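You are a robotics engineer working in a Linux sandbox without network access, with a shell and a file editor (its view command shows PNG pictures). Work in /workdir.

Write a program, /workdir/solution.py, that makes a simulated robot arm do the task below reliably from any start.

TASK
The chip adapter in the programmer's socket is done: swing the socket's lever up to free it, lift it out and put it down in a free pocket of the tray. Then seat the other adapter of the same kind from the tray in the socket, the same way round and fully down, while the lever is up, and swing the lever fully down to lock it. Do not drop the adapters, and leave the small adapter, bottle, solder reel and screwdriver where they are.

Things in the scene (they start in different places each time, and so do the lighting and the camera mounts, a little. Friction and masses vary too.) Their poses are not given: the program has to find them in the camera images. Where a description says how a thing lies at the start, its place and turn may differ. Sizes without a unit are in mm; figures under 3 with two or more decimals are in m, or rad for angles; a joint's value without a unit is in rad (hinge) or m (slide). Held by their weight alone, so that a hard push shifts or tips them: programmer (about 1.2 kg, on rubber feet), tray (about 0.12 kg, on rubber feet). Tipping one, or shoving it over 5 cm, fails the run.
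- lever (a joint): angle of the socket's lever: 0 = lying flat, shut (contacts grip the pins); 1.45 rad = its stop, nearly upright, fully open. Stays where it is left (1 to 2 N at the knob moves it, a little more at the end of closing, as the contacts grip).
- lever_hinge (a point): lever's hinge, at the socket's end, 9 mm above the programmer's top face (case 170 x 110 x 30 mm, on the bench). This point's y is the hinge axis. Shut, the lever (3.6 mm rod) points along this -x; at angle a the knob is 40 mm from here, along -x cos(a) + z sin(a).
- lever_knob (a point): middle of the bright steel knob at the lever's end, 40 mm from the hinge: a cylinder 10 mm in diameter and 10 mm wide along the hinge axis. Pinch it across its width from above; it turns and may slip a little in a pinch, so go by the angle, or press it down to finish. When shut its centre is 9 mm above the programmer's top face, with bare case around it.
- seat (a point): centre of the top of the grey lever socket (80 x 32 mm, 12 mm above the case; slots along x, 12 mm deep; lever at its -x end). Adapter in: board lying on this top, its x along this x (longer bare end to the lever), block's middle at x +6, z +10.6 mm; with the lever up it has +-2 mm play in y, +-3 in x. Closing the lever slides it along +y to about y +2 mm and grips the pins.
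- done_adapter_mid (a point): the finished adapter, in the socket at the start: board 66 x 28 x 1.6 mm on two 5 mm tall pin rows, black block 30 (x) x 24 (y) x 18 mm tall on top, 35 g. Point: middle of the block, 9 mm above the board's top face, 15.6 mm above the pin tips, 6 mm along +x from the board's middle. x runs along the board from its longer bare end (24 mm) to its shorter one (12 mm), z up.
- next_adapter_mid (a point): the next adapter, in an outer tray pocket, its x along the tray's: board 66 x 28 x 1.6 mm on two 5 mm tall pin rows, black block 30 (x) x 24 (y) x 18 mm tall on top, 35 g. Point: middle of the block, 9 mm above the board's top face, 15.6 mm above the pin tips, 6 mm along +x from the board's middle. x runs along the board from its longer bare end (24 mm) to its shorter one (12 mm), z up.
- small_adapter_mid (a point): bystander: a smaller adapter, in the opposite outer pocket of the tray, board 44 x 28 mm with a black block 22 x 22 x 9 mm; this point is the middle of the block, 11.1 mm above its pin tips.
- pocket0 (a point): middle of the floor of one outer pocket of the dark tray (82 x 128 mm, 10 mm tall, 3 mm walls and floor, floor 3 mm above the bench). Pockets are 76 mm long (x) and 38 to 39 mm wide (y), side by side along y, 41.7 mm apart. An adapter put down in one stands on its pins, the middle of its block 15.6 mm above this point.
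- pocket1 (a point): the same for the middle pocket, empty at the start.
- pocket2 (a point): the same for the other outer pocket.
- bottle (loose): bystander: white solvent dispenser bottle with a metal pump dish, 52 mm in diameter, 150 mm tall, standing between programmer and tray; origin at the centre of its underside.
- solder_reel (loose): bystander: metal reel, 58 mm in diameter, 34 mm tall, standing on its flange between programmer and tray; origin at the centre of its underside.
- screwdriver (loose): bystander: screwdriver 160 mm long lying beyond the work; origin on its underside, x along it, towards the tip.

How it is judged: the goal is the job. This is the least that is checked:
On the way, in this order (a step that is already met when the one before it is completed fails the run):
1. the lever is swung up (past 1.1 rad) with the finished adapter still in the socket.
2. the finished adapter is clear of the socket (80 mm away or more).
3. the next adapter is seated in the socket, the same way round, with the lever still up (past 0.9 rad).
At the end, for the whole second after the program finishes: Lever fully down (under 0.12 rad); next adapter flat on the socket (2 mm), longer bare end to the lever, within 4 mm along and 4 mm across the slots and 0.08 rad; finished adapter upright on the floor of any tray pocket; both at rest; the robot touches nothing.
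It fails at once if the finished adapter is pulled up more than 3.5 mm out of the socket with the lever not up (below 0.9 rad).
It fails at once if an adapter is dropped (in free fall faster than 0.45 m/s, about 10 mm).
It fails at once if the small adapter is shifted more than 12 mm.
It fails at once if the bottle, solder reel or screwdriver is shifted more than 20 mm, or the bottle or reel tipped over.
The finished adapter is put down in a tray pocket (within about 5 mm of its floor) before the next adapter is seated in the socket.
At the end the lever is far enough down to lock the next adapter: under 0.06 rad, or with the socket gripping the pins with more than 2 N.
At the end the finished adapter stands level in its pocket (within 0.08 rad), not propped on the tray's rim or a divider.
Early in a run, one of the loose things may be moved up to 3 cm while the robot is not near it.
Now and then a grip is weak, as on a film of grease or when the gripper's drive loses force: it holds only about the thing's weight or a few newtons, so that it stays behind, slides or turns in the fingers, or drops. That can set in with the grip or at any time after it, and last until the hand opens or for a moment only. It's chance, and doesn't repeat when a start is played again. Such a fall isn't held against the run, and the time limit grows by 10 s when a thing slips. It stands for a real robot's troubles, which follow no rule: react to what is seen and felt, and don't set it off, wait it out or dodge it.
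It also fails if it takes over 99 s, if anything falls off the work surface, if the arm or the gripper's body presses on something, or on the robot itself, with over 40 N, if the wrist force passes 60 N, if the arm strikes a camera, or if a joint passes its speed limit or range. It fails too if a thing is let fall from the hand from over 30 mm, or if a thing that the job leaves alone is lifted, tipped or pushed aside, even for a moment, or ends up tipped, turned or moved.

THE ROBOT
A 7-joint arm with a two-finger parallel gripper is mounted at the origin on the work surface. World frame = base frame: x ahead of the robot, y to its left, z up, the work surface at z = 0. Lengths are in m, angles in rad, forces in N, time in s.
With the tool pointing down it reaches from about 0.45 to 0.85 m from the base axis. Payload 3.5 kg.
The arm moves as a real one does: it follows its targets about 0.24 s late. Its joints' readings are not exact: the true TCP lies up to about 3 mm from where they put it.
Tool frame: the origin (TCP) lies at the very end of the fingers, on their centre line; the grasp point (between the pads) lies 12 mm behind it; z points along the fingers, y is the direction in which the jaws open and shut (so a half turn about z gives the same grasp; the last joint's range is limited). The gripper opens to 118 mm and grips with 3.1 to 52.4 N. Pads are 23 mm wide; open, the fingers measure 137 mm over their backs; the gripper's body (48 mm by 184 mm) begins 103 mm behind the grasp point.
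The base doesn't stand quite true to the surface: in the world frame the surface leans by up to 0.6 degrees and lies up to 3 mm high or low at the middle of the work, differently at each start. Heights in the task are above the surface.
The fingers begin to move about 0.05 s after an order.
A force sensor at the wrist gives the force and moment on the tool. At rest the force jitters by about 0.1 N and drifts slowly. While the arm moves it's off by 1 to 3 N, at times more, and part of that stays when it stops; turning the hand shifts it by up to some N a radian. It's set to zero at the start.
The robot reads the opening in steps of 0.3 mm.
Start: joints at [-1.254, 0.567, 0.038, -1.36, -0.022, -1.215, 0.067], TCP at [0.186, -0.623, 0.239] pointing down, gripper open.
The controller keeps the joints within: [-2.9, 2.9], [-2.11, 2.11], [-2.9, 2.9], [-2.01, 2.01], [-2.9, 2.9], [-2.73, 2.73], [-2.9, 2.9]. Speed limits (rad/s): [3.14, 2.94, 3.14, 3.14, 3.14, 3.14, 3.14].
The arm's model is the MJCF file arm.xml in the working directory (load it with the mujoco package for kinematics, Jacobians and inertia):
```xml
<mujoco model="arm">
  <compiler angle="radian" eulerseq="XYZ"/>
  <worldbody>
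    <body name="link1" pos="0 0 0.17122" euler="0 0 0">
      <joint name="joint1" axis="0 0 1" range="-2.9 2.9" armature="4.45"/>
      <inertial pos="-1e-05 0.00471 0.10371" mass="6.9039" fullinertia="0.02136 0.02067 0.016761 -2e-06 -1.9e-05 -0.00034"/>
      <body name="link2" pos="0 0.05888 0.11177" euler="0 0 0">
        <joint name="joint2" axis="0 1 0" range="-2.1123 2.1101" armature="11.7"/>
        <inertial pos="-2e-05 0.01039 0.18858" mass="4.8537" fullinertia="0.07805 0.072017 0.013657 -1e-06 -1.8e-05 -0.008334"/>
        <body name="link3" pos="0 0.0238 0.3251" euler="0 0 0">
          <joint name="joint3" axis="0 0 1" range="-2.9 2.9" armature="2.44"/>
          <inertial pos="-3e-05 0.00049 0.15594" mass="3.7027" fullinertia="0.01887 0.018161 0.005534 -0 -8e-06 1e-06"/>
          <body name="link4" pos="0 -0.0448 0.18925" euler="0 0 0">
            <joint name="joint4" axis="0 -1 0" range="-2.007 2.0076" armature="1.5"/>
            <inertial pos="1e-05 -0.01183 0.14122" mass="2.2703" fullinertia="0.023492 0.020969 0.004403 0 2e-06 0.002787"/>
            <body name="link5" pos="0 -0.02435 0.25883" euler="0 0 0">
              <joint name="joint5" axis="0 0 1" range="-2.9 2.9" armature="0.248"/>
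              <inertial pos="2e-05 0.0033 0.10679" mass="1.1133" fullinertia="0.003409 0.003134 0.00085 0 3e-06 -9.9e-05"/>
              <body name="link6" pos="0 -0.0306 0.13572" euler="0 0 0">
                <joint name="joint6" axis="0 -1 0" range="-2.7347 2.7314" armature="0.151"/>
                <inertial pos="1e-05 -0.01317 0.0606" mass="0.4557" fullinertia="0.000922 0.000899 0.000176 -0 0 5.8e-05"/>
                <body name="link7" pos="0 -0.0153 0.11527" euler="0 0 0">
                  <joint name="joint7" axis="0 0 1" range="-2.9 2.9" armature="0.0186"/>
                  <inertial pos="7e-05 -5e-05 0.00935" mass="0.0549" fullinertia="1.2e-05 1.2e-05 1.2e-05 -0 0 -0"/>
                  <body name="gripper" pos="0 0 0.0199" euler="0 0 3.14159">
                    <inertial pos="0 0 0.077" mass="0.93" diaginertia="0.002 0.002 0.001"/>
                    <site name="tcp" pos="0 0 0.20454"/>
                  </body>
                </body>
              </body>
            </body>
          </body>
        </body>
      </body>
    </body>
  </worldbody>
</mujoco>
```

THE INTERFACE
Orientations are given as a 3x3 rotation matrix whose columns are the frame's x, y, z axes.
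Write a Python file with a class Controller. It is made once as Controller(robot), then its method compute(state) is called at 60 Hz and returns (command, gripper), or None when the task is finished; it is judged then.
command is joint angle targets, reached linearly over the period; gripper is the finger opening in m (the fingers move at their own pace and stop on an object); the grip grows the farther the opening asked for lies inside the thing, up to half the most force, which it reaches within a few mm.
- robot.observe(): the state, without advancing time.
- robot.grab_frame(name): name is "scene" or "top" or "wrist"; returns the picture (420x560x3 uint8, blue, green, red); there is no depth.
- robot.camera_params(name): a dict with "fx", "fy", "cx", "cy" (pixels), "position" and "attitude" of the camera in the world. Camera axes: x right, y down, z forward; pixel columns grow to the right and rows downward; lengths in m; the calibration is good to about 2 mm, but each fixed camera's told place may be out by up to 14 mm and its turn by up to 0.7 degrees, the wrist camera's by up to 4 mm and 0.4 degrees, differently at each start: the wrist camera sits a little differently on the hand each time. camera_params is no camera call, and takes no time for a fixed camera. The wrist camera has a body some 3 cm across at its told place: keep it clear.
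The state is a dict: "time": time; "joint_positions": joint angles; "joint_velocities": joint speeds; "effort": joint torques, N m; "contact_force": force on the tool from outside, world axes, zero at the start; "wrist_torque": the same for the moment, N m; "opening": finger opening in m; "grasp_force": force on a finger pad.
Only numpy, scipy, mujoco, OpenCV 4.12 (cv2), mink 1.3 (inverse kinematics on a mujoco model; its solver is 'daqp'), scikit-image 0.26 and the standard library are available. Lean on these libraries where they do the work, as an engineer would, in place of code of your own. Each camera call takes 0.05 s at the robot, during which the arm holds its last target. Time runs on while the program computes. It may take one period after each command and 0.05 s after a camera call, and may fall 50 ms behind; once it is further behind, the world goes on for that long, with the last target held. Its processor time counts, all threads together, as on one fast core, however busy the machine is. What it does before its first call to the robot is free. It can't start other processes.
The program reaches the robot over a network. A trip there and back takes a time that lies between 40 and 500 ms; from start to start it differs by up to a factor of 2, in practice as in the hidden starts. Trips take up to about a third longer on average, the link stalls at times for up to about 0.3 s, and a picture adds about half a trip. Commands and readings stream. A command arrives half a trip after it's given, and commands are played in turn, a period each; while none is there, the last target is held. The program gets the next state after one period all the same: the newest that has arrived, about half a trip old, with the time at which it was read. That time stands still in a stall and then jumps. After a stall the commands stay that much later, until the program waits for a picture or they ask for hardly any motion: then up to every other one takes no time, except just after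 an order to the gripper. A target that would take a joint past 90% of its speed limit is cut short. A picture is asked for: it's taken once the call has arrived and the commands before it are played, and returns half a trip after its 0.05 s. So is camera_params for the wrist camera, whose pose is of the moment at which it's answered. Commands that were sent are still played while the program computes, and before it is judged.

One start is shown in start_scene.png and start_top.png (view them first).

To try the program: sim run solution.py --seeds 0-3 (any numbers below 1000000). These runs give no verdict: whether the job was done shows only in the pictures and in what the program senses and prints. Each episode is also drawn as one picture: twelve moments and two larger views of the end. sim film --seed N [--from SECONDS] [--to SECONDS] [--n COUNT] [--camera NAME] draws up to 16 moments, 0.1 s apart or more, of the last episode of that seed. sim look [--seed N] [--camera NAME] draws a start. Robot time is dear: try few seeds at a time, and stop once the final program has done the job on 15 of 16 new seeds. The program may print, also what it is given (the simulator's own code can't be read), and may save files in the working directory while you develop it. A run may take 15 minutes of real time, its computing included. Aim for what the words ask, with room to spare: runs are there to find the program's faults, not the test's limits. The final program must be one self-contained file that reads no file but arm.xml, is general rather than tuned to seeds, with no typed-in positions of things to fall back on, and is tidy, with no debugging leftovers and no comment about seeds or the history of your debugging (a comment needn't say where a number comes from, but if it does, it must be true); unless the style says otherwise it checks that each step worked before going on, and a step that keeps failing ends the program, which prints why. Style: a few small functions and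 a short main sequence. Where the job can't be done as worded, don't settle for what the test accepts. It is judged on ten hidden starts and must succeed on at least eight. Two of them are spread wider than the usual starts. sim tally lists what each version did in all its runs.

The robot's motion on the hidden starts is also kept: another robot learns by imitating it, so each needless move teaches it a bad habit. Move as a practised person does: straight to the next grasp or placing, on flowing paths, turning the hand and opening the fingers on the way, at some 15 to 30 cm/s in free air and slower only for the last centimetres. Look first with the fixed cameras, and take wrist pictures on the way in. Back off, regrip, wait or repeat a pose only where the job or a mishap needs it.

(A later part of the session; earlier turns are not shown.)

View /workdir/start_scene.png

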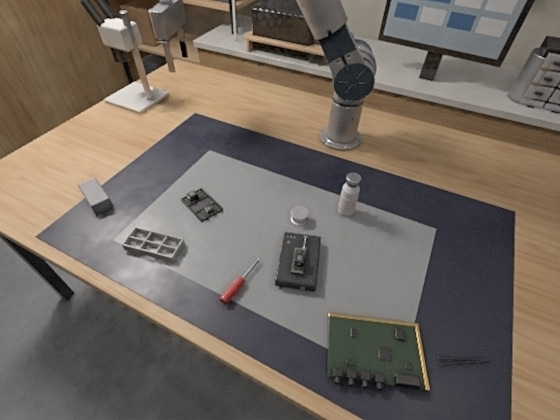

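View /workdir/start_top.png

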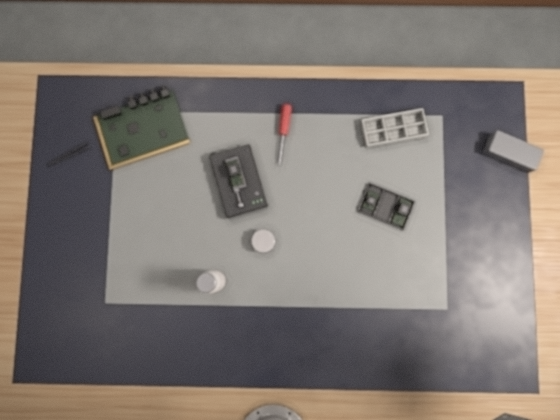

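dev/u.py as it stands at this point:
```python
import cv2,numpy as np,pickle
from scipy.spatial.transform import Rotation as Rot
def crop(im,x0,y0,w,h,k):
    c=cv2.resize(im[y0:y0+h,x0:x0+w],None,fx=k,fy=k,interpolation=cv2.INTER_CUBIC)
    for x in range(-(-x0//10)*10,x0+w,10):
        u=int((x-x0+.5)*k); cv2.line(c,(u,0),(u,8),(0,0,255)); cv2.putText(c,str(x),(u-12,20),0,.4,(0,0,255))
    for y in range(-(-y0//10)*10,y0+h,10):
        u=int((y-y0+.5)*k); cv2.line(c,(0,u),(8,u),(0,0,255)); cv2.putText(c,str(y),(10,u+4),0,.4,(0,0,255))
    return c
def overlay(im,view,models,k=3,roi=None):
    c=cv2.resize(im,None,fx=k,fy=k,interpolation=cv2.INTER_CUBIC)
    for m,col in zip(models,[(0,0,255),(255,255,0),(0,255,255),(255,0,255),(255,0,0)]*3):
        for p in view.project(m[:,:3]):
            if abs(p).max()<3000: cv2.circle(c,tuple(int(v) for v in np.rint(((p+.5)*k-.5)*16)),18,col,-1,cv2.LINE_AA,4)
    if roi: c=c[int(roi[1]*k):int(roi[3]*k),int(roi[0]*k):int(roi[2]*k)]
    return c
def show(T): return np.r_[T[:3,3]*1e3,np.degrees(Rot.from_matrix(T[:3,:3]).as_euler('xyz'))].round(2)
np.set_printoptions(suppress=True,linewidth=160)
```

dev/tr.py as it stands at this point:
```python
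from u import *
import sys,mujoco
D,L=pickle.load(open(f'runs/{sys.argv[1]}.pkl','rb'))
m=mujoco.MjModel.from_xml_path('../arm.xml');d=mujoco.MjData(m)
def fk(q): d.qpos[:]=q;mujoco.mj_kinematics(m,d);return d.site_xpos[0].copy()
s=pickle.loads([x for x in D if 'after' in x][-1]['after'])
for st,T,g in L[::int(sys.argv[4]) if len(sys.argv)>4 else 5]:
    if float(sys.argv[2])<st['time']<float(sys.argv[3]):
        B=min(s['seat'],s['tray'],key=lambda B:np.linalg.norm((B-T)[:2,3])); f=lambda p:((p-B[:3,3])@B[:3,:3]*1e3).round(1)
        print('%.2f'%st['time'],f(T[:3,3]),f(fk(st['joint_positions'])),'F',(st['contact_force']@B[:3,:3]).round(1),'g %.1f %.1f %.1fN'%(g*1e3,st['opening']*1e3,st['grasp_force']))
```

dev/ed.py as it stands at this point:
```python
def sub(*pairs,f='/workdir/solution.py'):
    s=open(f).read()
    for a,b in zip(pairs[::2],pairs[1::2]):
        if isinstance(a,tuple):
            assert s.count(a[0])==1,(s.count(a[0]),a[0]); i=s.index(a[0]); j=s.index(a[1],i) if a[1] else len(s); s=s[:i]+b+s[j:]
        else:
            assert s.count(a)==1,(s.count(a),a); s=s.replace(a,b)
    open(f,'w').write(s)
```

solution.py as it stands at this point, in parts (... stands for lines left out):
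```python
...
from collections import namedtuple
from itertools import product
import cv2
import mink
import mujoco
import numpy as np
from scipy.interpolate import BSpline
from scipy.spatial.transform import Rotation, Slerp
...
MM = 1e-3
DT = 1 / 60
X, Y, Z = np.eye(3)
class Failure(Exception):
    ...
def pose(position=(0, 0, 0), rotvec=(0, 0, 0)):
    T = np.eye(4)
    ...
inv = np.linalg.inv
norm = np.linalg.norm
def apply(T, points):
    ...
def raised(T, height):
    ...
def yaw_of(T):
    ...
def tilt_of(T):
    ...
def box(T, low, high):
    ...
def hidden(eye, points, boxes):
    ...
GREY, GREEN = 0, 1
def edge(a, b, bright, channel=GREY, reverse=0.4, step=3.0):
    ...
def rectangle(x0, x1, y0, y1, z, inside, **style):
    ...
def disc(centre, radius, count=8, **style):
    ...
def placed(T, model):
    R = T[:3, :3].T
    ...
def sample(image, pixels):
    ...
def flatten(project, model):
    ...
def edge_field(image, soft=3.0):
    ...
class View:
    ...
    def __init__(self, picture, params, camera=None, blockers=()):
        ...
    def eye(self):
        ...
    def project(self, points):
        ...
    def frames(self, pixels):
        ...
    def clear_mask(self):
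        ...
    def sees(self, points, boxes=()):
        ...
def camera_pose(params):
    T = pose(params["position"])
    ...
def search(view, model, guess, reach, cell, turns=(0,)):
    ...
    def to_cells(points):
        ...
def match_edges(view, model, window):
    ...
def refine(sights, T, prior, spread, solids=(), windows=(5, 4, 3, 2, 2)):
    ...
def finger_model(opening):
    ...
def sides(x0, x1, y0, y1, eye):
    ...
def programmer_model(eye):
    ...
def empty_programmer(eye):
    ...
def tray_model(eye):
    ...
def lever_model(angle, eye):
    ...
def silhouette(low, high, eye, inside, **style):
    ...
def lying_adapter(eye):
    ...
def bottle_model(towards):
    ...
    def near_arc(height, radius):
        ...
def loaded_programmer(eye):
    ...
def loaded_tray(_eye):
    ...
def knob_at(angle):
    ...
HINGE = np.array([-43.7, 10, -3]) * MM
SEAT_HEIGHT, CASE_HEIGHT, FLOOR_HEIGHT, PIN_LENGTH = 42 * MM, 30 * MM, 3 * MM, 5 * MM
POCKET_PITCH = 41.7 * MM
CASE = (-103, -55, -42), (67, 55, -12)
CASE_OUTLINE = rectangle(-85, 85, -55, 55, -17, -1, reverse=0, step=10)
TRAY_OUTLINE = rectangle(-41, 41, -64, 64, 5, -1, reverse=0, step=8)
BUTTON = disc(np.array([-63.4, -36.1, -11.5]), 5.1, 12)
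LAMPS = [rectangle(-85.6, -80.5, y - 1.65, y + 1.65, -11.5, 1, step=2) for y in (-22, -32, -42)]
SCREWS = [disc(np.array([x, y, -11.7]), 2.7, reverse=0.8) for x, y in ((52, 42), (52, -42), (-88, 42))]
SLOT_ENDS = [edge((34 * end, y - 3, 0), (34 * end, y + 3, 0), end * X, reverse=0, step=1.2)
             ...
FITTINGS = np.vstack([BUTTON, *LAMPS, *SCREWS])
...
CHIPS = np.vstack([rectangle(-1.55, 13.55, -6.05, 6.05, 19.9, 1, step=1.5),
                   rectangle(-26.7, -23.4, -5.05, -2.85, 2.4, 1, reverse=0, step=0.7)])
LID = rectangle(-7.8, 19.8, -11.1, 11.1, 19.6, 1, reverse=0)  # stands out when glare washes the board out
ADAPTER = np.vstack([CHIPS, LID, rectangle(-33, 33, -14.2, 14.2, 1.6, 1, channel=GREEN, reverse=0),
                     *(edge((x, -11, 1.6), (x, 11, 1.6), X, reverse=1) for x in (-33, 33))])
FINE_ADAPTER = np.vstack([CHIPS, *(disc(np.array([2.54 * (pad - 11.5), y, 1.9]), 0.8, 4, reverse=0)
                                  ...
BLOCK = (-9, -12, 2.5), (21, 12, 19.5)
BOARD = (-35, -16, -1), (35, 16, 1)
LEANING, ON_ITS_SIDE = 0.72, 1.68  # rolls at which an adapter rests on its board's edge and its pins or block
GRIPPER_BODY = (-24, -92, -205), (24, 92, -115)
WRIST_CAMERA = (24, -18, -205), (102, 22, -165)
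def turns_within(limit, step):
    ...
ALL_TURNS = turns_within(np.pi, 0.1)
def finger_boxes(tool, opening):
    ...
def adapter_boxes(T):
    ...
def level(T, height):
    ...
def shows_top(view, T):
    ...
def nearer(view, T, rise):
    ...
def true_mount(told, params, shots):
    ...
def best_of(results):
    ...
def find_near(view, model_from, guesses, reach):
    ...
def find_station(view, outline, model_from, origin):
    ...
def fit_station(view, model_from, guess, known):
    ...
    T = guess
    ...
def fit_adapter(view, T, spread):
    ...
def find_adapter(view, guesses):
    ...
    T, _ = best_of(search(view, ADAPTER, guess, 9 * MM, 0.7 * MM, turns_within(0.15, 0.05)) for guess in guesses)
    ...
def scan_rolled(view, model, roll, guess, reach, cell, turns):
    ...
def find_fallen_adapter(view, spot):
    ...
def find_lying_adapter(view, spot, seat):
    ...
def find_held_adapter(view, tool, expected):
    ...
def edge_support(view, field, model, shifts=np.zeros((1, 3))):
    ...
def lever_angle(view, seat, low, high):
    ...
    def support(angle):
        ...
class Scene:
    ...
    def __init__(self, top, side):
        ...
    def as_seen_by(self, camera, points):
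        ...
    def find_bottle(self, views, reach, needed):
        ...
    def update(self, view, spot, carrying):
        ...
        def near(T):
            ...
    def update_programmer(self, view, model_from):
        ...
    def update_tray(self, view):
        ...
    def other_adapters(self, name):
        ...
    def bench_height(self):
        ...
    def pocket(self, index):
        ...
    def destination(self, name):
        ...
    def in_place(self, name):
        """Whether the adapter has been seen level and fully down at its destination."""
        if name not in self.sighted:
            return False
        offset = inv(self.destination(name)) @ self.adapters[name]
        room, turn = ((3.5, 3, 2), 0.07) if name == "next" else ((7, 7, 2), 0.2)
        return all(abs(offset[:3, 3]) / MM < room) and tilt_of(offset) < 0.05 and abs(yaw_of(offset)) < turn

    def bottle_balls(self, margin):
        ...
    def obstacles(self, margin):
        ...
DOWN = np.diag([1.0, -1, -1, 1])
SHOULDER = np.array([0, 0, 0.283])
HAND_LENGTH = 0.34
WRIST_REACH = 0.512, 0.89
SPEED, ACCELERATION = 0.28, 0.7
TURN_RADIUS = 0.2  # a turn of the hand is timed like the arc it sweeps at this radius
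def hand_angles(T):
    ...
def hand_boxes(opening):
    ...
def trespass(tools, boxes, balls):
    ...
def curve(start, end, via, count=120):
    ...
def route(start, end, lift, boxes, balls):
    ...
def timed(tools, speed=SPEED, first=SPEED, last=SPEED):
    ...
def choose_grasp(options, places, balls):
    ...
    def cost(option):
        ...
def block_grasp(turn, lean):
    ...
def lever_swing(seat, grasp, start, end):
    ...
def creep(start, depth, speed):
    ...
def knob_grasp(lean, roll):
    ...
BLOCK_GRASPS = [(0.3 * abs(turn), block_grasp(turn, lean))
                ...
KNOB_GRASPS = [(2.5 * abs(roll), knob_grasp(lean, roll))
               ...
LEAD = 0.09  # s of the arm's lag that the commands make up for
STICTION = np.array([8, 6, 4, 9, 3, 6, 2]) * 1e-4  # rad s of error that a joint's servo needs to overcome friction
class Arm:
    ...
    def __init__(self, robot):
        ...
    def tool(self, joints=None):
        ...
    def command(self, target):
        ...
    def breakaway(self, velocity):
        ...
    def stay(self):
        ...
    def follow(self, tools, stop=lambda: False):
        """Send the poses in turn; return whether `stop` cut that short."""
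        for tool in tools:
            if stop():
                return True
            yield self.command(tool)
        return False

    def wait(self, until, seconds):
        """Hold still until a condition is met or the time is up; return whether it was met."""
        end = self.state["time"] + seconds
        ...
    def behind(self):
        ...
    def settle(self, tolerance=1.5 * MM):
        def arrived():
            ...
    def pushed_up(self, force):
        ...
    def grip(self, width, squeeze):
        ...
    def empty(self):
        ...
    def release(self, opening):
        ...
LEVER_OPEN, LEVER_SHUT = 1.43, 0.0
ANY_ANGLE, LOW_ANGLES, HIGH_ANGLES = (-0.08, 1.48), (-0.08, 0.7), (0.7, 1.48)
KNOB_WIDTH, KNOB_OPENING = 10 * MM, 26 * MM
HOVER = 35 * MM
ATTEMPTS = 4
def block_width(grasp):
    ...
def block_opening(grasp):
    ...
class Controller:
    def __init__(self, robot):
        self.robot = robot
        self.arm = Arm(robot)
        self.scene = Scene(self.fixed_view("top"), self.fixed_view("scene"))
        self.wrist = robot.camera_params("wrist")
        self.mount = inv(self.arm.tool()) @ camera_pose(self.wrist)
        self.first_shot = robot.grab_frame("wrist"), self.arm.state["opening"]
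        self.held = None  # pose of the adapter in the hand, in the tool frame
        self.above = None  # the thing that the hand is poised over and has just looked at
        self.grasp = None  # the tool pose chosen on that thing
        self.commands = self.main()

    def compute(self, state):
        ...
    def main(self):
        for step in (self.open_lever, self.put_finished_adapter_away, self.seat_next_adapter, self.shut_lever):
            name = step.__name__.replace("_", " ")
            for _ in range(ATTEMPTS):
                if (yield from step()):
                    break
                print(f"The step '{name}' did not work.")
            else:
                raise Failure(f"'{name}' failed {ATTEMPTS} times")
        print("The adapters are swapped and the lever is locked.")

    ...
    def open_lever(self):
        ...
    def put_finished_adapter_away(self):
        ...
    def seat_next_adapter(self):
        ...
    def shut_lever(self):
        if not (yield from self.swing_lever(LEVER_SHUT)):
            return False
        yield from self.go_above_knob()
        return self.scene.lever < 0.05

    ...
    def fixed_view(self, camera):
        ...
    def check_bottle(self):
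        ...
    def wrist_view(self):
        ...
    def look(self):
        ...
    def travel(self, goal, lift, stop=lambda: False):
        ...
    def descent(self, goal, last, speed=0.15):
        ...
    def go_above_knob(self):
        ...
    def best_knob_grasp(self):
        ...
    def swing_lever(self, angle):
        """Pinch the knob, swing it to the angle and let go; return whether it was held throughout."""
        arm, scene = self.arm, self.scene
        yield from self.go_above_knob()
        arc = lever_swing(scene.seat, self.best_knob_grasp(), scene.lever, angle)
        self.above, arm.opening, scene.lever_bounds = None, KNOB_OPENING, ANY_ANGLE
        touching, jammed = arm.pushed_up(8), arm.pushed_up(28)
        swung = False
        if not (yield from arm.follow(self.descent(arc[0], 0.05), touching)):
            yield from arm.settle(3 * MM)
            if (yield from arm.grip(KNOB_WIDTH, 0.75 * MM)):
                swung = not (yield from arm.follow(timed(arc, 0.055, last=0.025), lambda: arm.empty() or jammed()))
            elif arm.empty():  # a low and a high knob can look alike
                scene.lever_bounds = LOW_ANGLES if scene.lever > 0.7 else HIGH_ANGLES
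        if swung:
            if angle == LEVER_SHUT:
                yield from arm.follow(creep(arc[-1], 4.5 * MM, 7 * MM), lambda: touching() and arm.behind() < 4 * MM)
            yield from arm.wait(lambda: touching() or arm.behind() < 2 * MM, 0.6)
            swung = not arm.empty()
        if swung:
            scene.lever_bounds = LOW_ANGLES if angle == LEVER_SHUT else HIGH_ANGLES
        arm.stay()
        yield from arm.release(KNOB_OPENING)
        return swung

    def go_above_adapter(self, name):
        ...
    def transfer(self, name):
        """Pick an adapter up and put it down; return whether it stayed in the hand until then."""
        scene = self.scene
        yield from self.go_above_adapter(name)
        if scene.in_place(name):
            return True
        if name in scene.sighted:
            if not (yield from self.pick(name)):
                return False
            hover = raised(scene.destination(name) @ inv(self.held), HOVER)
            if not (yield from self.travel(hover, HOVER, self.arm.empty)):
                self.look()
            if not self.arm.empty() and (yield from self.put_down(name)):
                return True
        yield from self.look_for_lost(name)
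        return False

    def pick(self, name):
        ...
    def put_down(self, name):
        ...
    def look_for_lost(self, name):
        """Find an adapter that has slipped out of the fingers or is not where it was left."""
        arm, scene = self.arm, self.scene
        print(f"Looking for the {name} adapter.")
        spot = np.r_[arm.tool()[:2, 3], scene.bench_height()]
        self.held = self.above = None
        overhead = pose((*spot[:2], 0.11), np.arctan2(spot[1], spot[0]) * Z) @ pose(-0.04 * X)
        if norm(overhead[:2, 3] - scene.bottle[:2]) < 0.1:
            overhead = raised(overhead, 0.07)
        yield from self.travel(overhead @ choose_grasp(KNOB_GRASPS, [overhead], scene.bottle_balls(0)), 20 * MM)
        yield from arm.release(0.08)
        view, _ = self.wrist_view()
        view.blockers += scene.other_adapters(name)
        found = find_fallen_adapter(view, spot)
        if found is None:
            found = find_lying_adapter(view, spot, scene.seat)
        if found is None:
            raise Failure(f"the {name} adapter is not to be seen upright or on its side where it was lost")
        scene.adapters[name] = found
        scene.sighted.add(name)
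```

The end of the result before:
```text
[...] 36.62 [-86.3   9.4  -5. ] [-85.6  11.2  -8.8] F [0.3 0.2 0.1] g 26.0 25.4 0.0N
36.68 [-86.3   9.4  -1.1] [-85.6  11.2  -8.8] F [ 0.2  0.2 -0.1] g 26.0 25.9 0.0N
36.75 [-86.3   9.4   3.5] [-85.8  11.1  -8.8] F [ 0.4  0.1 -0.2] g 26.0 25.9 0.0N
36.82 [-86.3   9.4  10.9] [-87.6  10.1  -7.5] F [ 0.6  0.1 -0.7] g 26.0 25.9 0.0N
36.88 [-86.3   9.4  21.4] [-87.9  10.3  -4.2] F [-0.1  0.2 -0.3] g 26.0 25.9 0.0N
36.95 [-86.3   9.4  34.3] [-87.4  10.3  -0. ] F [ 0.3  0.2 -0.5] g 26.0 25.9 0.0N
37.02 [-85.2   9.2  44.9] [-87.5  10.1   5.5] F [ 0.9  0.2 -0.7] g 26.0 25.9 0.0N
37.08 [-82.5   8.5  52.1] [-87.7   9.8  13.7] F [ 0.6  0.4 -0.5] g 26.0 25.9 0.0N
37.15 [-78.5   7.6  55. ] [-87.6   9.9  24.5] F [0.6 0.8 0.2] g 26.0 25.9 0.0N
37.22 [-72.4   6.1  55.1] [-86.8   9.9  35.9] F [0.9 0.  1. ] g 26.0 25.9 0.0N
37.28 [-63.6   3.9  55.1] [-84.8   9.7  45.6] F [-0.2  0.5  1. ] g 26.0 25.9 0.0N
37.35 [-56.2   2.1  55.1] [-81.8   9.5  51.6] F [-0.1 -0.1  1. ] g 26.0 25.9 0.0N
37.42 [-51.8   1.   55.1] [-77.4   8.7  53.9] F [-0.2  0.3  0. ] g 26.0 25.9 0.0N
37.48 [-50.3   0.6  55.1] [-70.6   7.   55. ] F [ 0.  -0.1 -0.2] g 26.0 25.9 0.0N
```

```bash
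cd /workdir/dev && export OMP_NUM_THREADS=1; cat > pd.py <<'E'
from u import *
import sys,mujoco,glob
m=mujoco.MjModel.from_xml_path('../arm.xml');d=mujoco.MjData(m)
def fk(q): d.qpos[:]=q;mujoco.mj_kinematics(m,d);return d.site_xpos[0].copy()
for f in ([f'runs/{a}.pkl' for a in sys.argv[1:]] or sorted(glob.glob('runs/*.pkl'))):
  D,L=pickle.load(open(f,'rb'))
  s=pickle.loads([x for x in D if 'after' in x][-1]['after'])
  for i in range(1,len(L)):
    if abs(L[i-1][2]-.02)<.001 and abs(L[i][2]-.0315)<.001:
      T=L[i][1]; B=min(s['seat'],s['tray'],key=lambda B:np.linalg.norm((B-T)[:2,3])); z=lambda p:round(((p-B[:3,3])@B[:3,:3]*1e3)[2]-(5.3 if B is s['seat'] else 10.3),1)
      W=L[i:i+50]; o=[l for l in W if l[0]['opening']>.026]
      print(f[5:11],'seat' if B is s['seat'] else 'tray','t %.1f'%L[i][0]['time'],'grip %.0f'%L[i][0]['grasp_force'],'cmd',z(L[i-1][1][:3,3]),'stop',z(T[:3,3]),'min',min(z(fk(l[0]['joint_positions'])) for l in W),'F %.1f'%max(l[0]['contact_force'][2] for l in W),'Fopen %.1f'%max([np.linalg.norm(l[0]['contact_force']) for l in o]+[0]))
E
python pd.py
```

```text
394223 tray t 13.4 grip 26 cmd 0.2 stop 1.4 min 0.9 F 10.8 Fopen 1.8
399607 tray t 14.5 grip 26 cmd -0.3 stop 0.9 min 0.4 F 10.1 Fopen 1.3
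399607 seat t 21.9 grip 26 cmd -1.6 stop -0.4 min -1.0 F 12.3 Fopen 1.6
407651 tray t 15.8 grip 26 cmd -0.6 stop 0.9 min 0.2 F 10.3 Fopen 2.4
407651 seat t 28.8 grip 26 cmd 2.6 stop 4.1 min 3.4 F 12.8 Fopen 1.8
413437 tray t 15.2 grip 26 cmd -2.4 stop 0.6 min -1.0 F 28.4 Fopen 1.1
413437 seat t 22.7 grip 26 cmd -1.5 stop -0.0 min -0.8 F 11.0 Fopen 1.3
414553 tray t 16.9 grip 26 cmd -0.2 stop 0.9 min 0.4 F 11.0 Fopen 1.3
414553 seat t 25.1 grip 26 cmd -5.1 stop -4.0 min -4.6 F 9.3 Fopen 1.2
416254 tray t 14.3 grip 26 cmd 3.1 stop 4.6 min 4.0 F 11.5 Fopen 1.5
416254 seat t 22.1 grip 26 cmd -0.2 stop 1.2 min 0.2 F 6.2 Fopen 2.2
416981 tray t 16.2 grip 26 cmd -0.5 stop 0.9 min 0.1 F 11.6 Fopen 1.3
416981 seat t 24.3 grip 26 cmd -1.6 stop -0.2 min -0.9 F 14.4 Fopen 1.7
419041 tray t 14.3 grip 26 cmd -0.6 stop 0.8 min 0.2 F 12.8 Fopen 1.3
422570 tray t 14.8 grip 26 cmd 0.0 stop 1.5 min 0.9 F 11.2 Fopen 1.0
422570 seat t 21.5 grip 26 cmd -2.3 stop -0.8 min -1.6 F 15.0 Fopen 1.1
423649 tray t 15.8 grip 26 cmd -0.7 stop 0.7 min 0.1 F 9.5 Fopen 1.2
423649 seat t 23.1 grip 26 cmd -1.6 stop -0.3 min -1.1 F 10.8 Fopen 1.1
425217 tray t 19.7 grip 26 cmd -1.0 stop 0.3 min -0.3 F 9.1 Fopen 2.5
425217 seat t 26.5 grip 26 cmd -1.2 stop -0.1 min -0.7 F 7.7 Fopen 1.4
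426145 tray t 16.4 grip 26 cmd -0.4 stop 0.7 min 0.1 F 9.7 Fopen 1.3
426145 seat t 23.7 grip 26 cmd -1.3 stop -0.1 min -0.6 F 7.1 Fopen 1.6
426731 tray t 16.1 grip 26 cmd 2.7 stop 4.0 min 3.0 F 0.4 Fopen 1.4
426731 seat t 23.9 grip 26 cmd 0.5 stop 1.8 min 1.2 F 9.6 Fopen 1.6
430244 tray t 16.1 grip 26 cmd -0.3 stop 0.9 min 0.2 F 10.2 Fopen 1.5
430244 seat t 23.0 grip 26 cmd -1.6 stop -0.4 min -1.0 F 8.7 Fopen 1.9
431344 tray t 14.8 grip 26 cmd 1.9 stop 3.2 min 2.3 F 7.5 Fopen 1.7
431344 seat t 21.6 grip 26 cmd -2.3 stop -0.1 min -1.4 F 18.0 Fopen 0.8
447504 tray t 21.7 grip 20 cmd -5.8 stop -4.6 min -4.8 F 13.9 Fopen 14.2
447504 seat t 28.7 grip 26 cmd -1.4 stop -0.0 min -0.7 F 9.2 Fopen 1.7
glare0 tray t 15.6 grip 26 cmd -1.0 stop 0.3 min -0.4 F 12.7 Fopen 1.7
glare0 seat t 23.4 grip 26 cmd 4.9 stop 6.1 min 5.4 F 7.5 Fopen 1.3
glare0 seat t 31.2 grip 26 cmd 7.7 stop 9.8 min 8.5 F 10.2 Fopen 1.1
```

```bash
cd /workdir/dev && export OMP_NUM_THREADS=1; python tr.py 426731 14.3 16.6 5; echo; python tr.py 416254 8.6 10 6;  echo; python tr.py 416254 13.3 14.8 5; echo; python tr.py 414553 23.4 25.6 6
```

```text
14.38 [ 7.6 -1.5 29.9] [ 8.  -2.  32.8] F [-0.2 -0.5 -0.8] g 20.0 23.9 26.2N
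14.47 [ 7.6 -1.5 27.5] [ 7.6 -2.3 29.9] F [-0.3 -0.5 -0.5] g 20.0 23.9 26.2N
14.55 [ 7.6 -1.5 25.1] [ 7.9 -1.9 29.7] F [-0.3 -0.2 -0.2] g 20.0 23.9 26.2N
14.63 [ 7.6 -1.5 23.5] [ 8.1 -1.6 29.7] F [-0.3 -0.3 -0.1] g 20.0 23.9 26.2N
14.72 [ 7.6 -1.5 21.9] [ 8.6 -1.  28.8] F [0.1 0.  0.3] g 20.0 23.9 26.2N
14.80 [ 7.6 -1.5 20.2] [ 8.2 -1.5 26.3] F [-0.3 -0.4 -0.3] g 20.0 23.9 26.2N
14.88 [ 7.6 -1.5 18.9] [ 8.  -1.8 24.1] F [-0.3 -0.2 -0.1] g 20.0 23.9 26.2N
14.97 [ 7.6 -1.5 18.6] [ 8.  -1.8 22.3] F [-0.  -0.3 -0.2] g 20.0 23.9 26.2N
15.05 [ 7.6 -1.5 18.1] [ 8.  -1.8 20.7] F [-0.3 -0.4 -0.1] g 20.0 23.9 26.2N
15.13 [ 7.6 -1.5 17.7] [ 7.9 -1.9 19.3] F [-0.2 -0.3 -0.4] g 20.0 23.9 26.2N
15.22 [ 7.6 -1.5 17.3] [ 7.8 -1.8 18.7] F [-0.4 -0.1  0.1] g 20.0 23.9 26.2N
15.30 [ 7.6 -1.5 16.9] [ 7.8 -1.7 18.3] F [-0.3 -0.3 -0.1] g 20.0 23.9 26.2N
15.38 [ 7.6 -1.5 16.5] [ 7.8 -1.7 17.9] F [-0.2 -0.  -0.2] g 20.0 23.9 26.2N
15.47 [ 7.6 -1.5 16.1] [ 7.8 -1.7 17.5] F [-0.3 -0.3 -0.2] g 20.0 23.9 26.2N
15.55 [ 7.6 -1.5 15.6] [ 7.8 -1.7 17.1] F [-0.2 -0.  -0.2] g 20.0 23.9 26.2N
15.63 [ 7.6 -1.5 15.2] [ 7.8 -1.7 16.6] F [-0.2 -0.2 -0.1] g 20.0 23.9 26.2N
15.72 [ 7.6 -1.5 14.8] [ 7.8 -1.7 16.2] F [-0.2 -0.  -0.3] g 20.0 23.9 26.2N
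15.80 [ 7.6 -1.5 14.4] [ 7.8 -1.7 15.8] F [-0.3 -0.1 -0.2] g 20.0 23.9 26.2N
15.88 [ 7.6 -1.5 14. ] [ 7.8 -1.7 15.3] F [-0.2 -0.2 -0.2] g 20.0 23.9 26.2N
15.97 [ 7.6 -1.5 13.6] [ 7.8 -1.7 14.9] F [-0.2 -0.3 -0.1] g 20.0 23.9 26.2N
16.05 [ 7.6 -1.5 13.1] [ 7.8 -1.8 14.5] F [-0.3 -0.3  0. ] g 20.0 23.9 26.2N
16.13 [ 7.8 -1.7 14.3] [ 7.8 -1.8 14.1] F [-0.3 -0.6 -0.1] g 31.5 23.9 26.2N
16.22 [ 7.8 -1.7 14.3] [ 7.8 -1.8 13.7] F [-0.2 -0.4 -0.2] g 31.5 23.9 26.2N
16.30 [ 7.8 -1.7 14.3] [ 7.8 -1.8 13.3] F [-0.3 -0.2  0.1] g 31.5 27.4 0.0N
16.59 [ 7.8 -1.8 15.8] [ 7.8 -1.8 13.3] F [ 0.1 -0.2  0.1] g 31.5 31.3 0.0N

8.68 [ 7.1  1.  42.1] [ 7.   1.2 44.2] F [-0.2  0.2  0.2] g 31.5 31.6 0.0N
8.78 [ 7.9  1.2 34.1] [ 7.   1.3 43.8] F [-0.3  0.1  0.1] g 31.5 31.6 0.0N
8.88 [ 7.9  1.2 21.4] [ 6.9  1.4 43.3] F [ 0.1 -0.1  0.4] g 31.5 31.6 0.0N
8.97 [ 7.9  1.2 14.2] [ 8.   1.4 39.8] F [0.2 0.1 0.7] g 31.5 31.6 0.0N
9.07 [7.9 1.2 9.4] [ 8.3  1.3 29.7] F [ 0.8  0.  -0.1] g 31.5 31.6 0.0N
9.18 [7.9 1.2 8.6] [ 7.6  1.  18.8] F [-0.3  0.1 -0.4] g 31.5 31.6 0.0N
9.28 [7.9 1.2 8.6] [ 7.6  1.1 12.2] F [-0.1  0.1 -0.5] g 31.5 31.6 0.0N
9.38 [7.9 1.2 8.6] [7.8 1.1 9.2] F [ 0.1  0.1 -0.1] g 20.0 31.6 0.0N
9.47 [7.9 1.2 8.6] [8.1 1.1 8.8] F [-0.1  0.1  0.1] g 20.0 29.9 0.0N
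9.57 [ 7.9  1.2 10.1] [8.2 0.9 8.8] F [-0.9 -2.5  1.5] g 20.0 23.7 26.2N
9.68 [ 7.9  1.2 15.9] [8.2 0.9 8.8] F [-0.6 -2.3  2.1] g 20.0 23.7 26.2N
9.78 [ 7.9  1.2 24.6] [8.2 0.9 8.8] F [-0.6 -2.4  1.5] g 20.0 23.7 26.2N
9.88 [ 7.9  1.2 39.2] [ 8.   0.9 11.3] F [-0.4 -2.4 -1.1] g 20.0 23.7 26.2N
9.97 [ 7.9  1.3 49.7] [ 7.4  1.5 17.4] F [-0.1 -0.2 -0.8] g 20.0 23.7 26.2N

13.32 [ 4.  -1.9 45. ] [ 0.9 -4.9 49.8] F [ 0.1  0.  -0.4] g 20.0 23.7 26.2N
13.41 [ 5.7 -0.7 36.9] [ 0.9 -4.8 49.8] F [-0.1 -0.1 -0.3] g 20.0 23.7 26.2N
13.49 [ 5.7 -0.7 27.4] [ 1.3 -4.3 49.2] F [-0.7 -0.3  0.3] g 20.0 23.7 26.2N
13.57 [ 5.7 -0.7 22. ] [ 4.5 -2.5 45.9] F [-0.3 -0.2  0.7] g 20.0 23.7 26.2N
13.66 [ 5.7 -0.7 20.2] [ 5.  -1.8 38.3] F [-0.1 -0.1  0.4] g 20.0 23.7 26.2N
13.74 [ 5.7 -0.7 18.5] [ 5.6 -1.3 29.4] F [-0.   0.3 -1.2] g 20.0 23.7 26.2N
13.82 [ 5.7 -0.7 16.9] [ 5.3 -1.2 23.2] F [-0.4  0.  -0.6] g 20.0 23.7 26.2N
13.91 [ 5.7 -0.7 15.3] [ 5.4 -1.1 20.4] F [-0.2 -0.  -0.6] g 20.0 23.7 26.2N
13.99 [ 5.7 -0.7 14.7] [ 6.  -1.  19.1] F [-0.3  0.1 -0.1] g 20.0 23.7 26.2N
14.07 [ 5.7 -0.7 14.3] [ 6.3 -0.9 17.7] F [-0.2  0.3 -0.1] g 20.0 23.7 26.2N
14.16 [ 5.7 -0.7 13.9] [ 6.2 -0.9 16.2] F [-0.   0.  -0.4] g 20.0 23.7 26.2N
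14.24 [ 5.7 -0.7 13.5] [ 6.  -1.  15.1] F [ 0.1  0.5 -0.3] g 20.0 23.7 26.2N
14.32 [ 5.9 -1.  14.9] [ 5.9 -1.  14.9] F [ 0.9  1.  10.2] g 31.5 23.7 26.2N
14.41 [ 5.9 -1.  14.9] [ 5.9 -1.  14.9] F [ 0.6  0.9 10.3] g 31.5 23.7 26.2N
14.49 [ 5.9 -1.  14.9] [ 6.4 -0.9 14.5] F [-0.   0.1  0.4] g 31.5 28.5 0.0N
14.78 [ 5.9 -1.  17.4] [ 6.4 -0.9 14.3] F [-0.2  0.1  0.2] g 31.5 31.6 0.0N

23.50 [ 6.5 -0.4 11.3] [ 7.3 -0.1 21.3] F [-0.7 -0.3 -0.4] g 20.0 23.9 4.2N
23.60 [ 6.5 -0.4  9.3] [ 6.7 -0.7 14. ] F [ 0.3 -0.6 -0.3] g 20.0 23.9 4.2N
23.70 [ 6.5 -0.4  7.3] [ 6.8 -0.4 11.6] F [ 0.2 -0.5 -0.2] g 20.0 23.9 4.2N
23.81 [ 6.5 -0.4  6.5] [ 6.9 -0.  10.1] F [ 0.4 -0.5  0. ] g 20.0 23.9 4.2N
23.90 [ 6.5 -0.4  6. ] [ 6.8 -0.1  8.4] F [ 0.  -0.4 -0.7] g 20.0 23.9 4.2N
24.00 [ 6.5 -0.4  5.5] [ 6.6 -0.3  6.9] F [ 0.5 -0.3 -0.4] g 20.0 23.9 4.2N
24.10 [ 6.5 -0.4  5. ] [ 6.6 -0.3  6.2] F [ 0.1 -0.5 -0.1] g 20.0 23.9 4.2N
24.21 [ 6.5 -0.4  4.5] [ 6.6 -0.3  5.7] F [ 0.4 -0.4 -0.2] g 20.0 23.9 4.2N
24.31 [ 6.5 -0.4  4. ] [ 6.6 -0.3  5.2] F [ 0.1 -0.6  0.6] g 20.0 23.9 4.2N
24.40 [ 6.5 -0.4  3.5] [ 6.6 -0.3  4.7] F [ 0.3 -0.3  0.4] g 20.0 23.9 4.2N
24.50 [ 6.5 -0.4  3. ] [ 6.6 -0.3  4.2] F [ 0.3 -0.5  0.7] g 20.0 23.9 4.2N
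24.61 [ 6.5 -0.4  2.5] [ 6.6 -0.3  3.6] F [ 0.1 -0.3  0.5] g 20.0 23.9 4.2N
24.70 [ 6.5 -0.4  2. ] [ 6.6 -0.3  3.1] F [ 0.2 -0.4  0.4] g 20.0 23.9 4.2N
24.80 [ 6.5 -0.4  1.5] [ 6.6 -0.3  2.6] F [ 0.2 -0.2  0.7] g 20.0 23.9 4.2N
24.90 [ 6.5 -0.4  1. ] [ 6.6 -0.3  2.1] F [ 0.4 -0.   0.3] g 20.0 23.9 4.2N
25.01 [ 6.5 -0.4  0.5] [ 6.5 -0.4  1.5] F [ 0.5 -0.1  0.6] g 20.0 23.9 4.2N
25.10 [ 6.6 -0.4  1.3] [ 6.8 -0.5  1.3] F [-0.7  0.2  6.9] g 31.5 23.9 26.2N
25.20 [ 6.6 -0.4  1.3] [ 7.1 -0.5  1.2] F [ 0.  -0.1  2.4] g 31.5 24.2 0.4N
25.30 [ 6.6 -0.4  2.2] [ 7.2 -0.6  0.8] F [0.3 0.2 0.3] g 31.5 30.5 0.0N
25.40 [ 6.6 -0.4  7.7] [ 7.3 -0.8  0.8] F [ 0.3 -0.1  0. ] g 31.5 31.3 0.0N
25.50 [ 6.6 -0.3 16.1] [ 7.2 -0.7  0.9] F [ 0.3  0.2 -0.6] g 31.5 31.3 0.0N
```

```bash
cd /workdir/dev && export OMP_NUM_THREADS=1 && python - <<'E'
from ed import sub
sub('''            else:
                raise Failure(f"'{name}' failed''','''            else:
                yield from self.travel(raised(self.arm.target, HOVER), HOVER / 2)
                raise Failure(f"'{name}' failed''',
'''        return self.scene.lever < 0.05
''','''        return self.scene.lever < (0.2 if self.stop_felt else 0.05)  # glare can mislead the picture by 0.15 rad
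''',
'''        self.commands = self.main()
''','''        self.stop_felt = False  # whether the last swing pressed the lever onto its lower stop
        self.commands = self.main()
''',
'''        touching, jammed = arm.pushed_up(8), arm.pushed_up(28)
''','''        resisted, touching, jammed = arm.pushed_up(7), arm.pushed_up(8), arm.pushed_up(28)
''',
'''            swung = not arm.empty()
''','''            swung = not arm.empty()
            self.stop_felt = resisted() and arm.tool()[2, 3] < arc[-1, 2, 3]
''',
'''                return True
        yield from self.look_for_lost(name)
''','''                return True
            if norm((self.arm.tool() - scene.adapters[name])[:2, 3]) < 0.03:
                print(f"The {name} adapter stayed behind.")
                return False
        yield from self.look_for_lost(name)
''',
'''            return False
        self.scene.adapters[name], self.held = place, None
''','''            return False
        if arm.target[2, 3] < goal[2, 3] - 3 * MM:  # the fingers slid down, and their tips would drag on opening
            yield from arm.follow(creep(arm.target, -1.5 * MM, -0.02))
            yield from arm.wait(lambda: not standing(), 0.6)
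        self.scene.adapters[name], self.held = place, None
''',
'''        self.held = self.above = None
        overhead = pose((*spot[:2], 0.11), np.arctan2(spot[1], spot[0]) * Z) @ pose(-0.04 * X)
''','''        self.held, self.above, arm.opening = None, None, 0.08
        overhead = pose((*spot[:2], 0.11), yaw_of(arm.target) * Z) @ pose(-0.04 * X)
''',
'''        yield from arm.release(0.08)
''','')
sub('''        resisted, touching, jammed = arm.pushed_up(7), arm.pushed_up(8), arm.pushed_up(28)
''','''        touching, jammed = arm.pushed_up(7), arm.pushed_up(28)
''','resisted() and','touching() and')
E
cat inj.py; awk 'length>120' ../solution.py; cat > ls.py <<'E'
from u import *
import glob,mujoco
m=mujoco.MjModel.from_xml_path('../arm.xml');d=mujoco.MjData(m)
def fk(q): d.qpos[:]=q;mujoco.mj_kinematics(m,d);return d.site_xpos[0].copy()
for f in sorted(glob.glob('runs/*.pkl')):
  D,L=pickle.load(open(f,'rb')); B=pickle.loads([x for x in D if 'after' in x][-1]['after'])['seat']
  I=[i for i in range(1,len(L)) if L[i-1][2]<.01 and L[i][2]>.02]
  if len(I)<2: continue
  i=I[1]; print(f[5:11],' '.join('%.1f:%.1f'%(((fk(l[0]['joint_positions'])-B[:3,3])@B[:3,2])*1e3,l[0]['contact_force'][2]) for l in L[i-60:i+10:6]))
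E
python ls.py
```

```text

_C2=Controller
class Controller(_C2):
    n=0;was=False;t0=None;done=False
    def compute(s,st):
        r=super().compute(st)
        which,delay={'425217':(1,.05),'407651':(2,.05),'447504':(1,1.3),'394223':(2,1.2)}[s.tag]
        h=s.held is not None
        if h and not s.was:
            s.n+=1
            if s.n==which: s.t0=st['time']+delay
        s.was=h
        if r and s.t0 and s.t0<st['time']<s.t0+(.6 if delay<.1 else .2): r=(r[0],.0255)
        return r
394223 -5.3:3.9 -6.1:3.8 -6.8:4.0 -7.5:3.8 -8.2:4.1 -8.9:3.9 -9.5:3.8 -9.7:4.4 -9.7:4.3 -9.7:4.3 -9.7:4.2 -9.7:4.1
399607 25.8:5.5 22.6:4.5 19.1:4.5 15.0:4.2 10.6:4.4 5.3:4.7 0.1:4.1 -2.7:4.2 -4.6:4.1 -6.3:5.9 -7.4:7.6 -7.7:7.9
407651 -3.7:3.9 -4.5:4.2 -5.2:4.0 -5.9:3.9 -6.6:5.2 -7.2:5.9 -7.9:6.8 -8.2:7.1 -8.2:7.3 -8.3:7.4 -8.3:7.3 -8.3:7.2
413437 -4.3:4.2 -5.1:4.3 -5.8:4.5 -6.5:4.0 -7.3:4.2 -8.0:4.3 -8.6:4.0 -9.0:4.9 -9.0:4.6 -9.0:4.6 -9.0:4.7 -9.0:4.7
414553 14.1:3.8 8.5:3.6 3.7:4.4 -0.3:3.9 -3.1:4.2 -5.0:3.9 -6.2:4.0 -6.9:4.7 -7.5:5.7 -8.1:6.2 -8.7:6.8 -9.4:7.8
416254 19.5:2.8 15.3:0.1 12.3:0.9 8.7:1.3 4.1:2.2 -0.7:3.0 -5.1:3.1 -7.3:3.3 -9.1:5.0 -10.4:6.7 -10.8:8.3 -10.8:8.4
416981 13.1:3.8 7.8:3.1 3.4:2.8 0.5:3.2 -1.8:3.2 -3.2:3.4 -4.0:4.6 -4.6:5.3 -5.2:6.2 -5.9:7.2 -6.5:7.8 -7.0:13.9
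419041 33.3:-1.8 31.3:-1.5 28.7:0.0 25.5:-0.8 22.6:-0.9 18.2:0.1 13.2:0.5 8.4:1.3 3.9:0.9 1.2:3.6 -0.7:9.2 -1.8:10.5
422570 15.3:3.4 10.2:3.3 5.0:3.8 1.2:3.8 -1.4:4.0 -3.5:3.7 -4.6:4.1 -5.3:4.8 -5.9:5.5 -6.6:6.5 -7.2:7.3 -7.8:10.4
423649 24.4:4.3 21.4:1.4 17.9:3.0 13.6:3.8 8.8:4.7 4.0:4.6 -1.7:4.4 -4.8:4.5 -7.0:4.1 -8.8:5.7 -10.2:7.3 -10.7:7.6
425217 11.9:1.4 8.6:2.8 4.3:3.4 0.5:3.6 -2.8:3.2 -4.8:3.7 -5.9:4.1 -6.6:4.5 -7.3:5.5 -8.0:6.6 -8.7:7.2 -9.3:7.9
426145 12.1:3.5 8.9:3.0 4.4:3.2 0.4:3.7 -2.4:3.8 -4.6:3.7 -5.8:4.2 -6.5:4.2 -7.2:4.4 -7.9:4.6 -8.6:5.6 -9.2:6.5
426731 9.7:2.9 4.5:3.6 0.5:3.2 -2.2:3.8 -4.3:3.7 -5.6:4.1 -6.3:4.3 -7.0:4.4 -7.7:5.3 -8.4:5.9 -9.0:6.9 -9.6:7.7
430244 14.7:4.0 10.6:4.3 5.5:3.1 0.9:3.0 -2.1:3.5 -4.4:3.3 -5.8:3.6 -6.6:3.9 -7.3:3.6 -8.0:3.5 -8.7:4.5 -9.4:5.7
431344 12.6:2.3 7.4:2.5 2.4:2.3 -0.9:2.7 -3.4:3.1 -5.2:3.8 -6.0:3.8 -6.7:4.1 -7.4:4.4 -8.1:5.5 -8.8:6.2 -9.4:6.9
447504 9.3:2.5 7.0:2.9 0.8:3.2 -2.3:3.9 -4.2:3.6 -5.5:4.1 -6.2:4.0 -6.9:4.2 -7.6:4.8 -8.3:5.6 -8.9:6.6 -9.6:7.1
glare0 15.3:2.7 10.6:2.7 4.8:2.6 1.0:3.2 -1.5:2.8 -3.6:3.1 -4.7:4.1 -5.5:5.1 -6.1:5.8 -6.8:7.2 -7.4:7.6 -7.9:14.1
```

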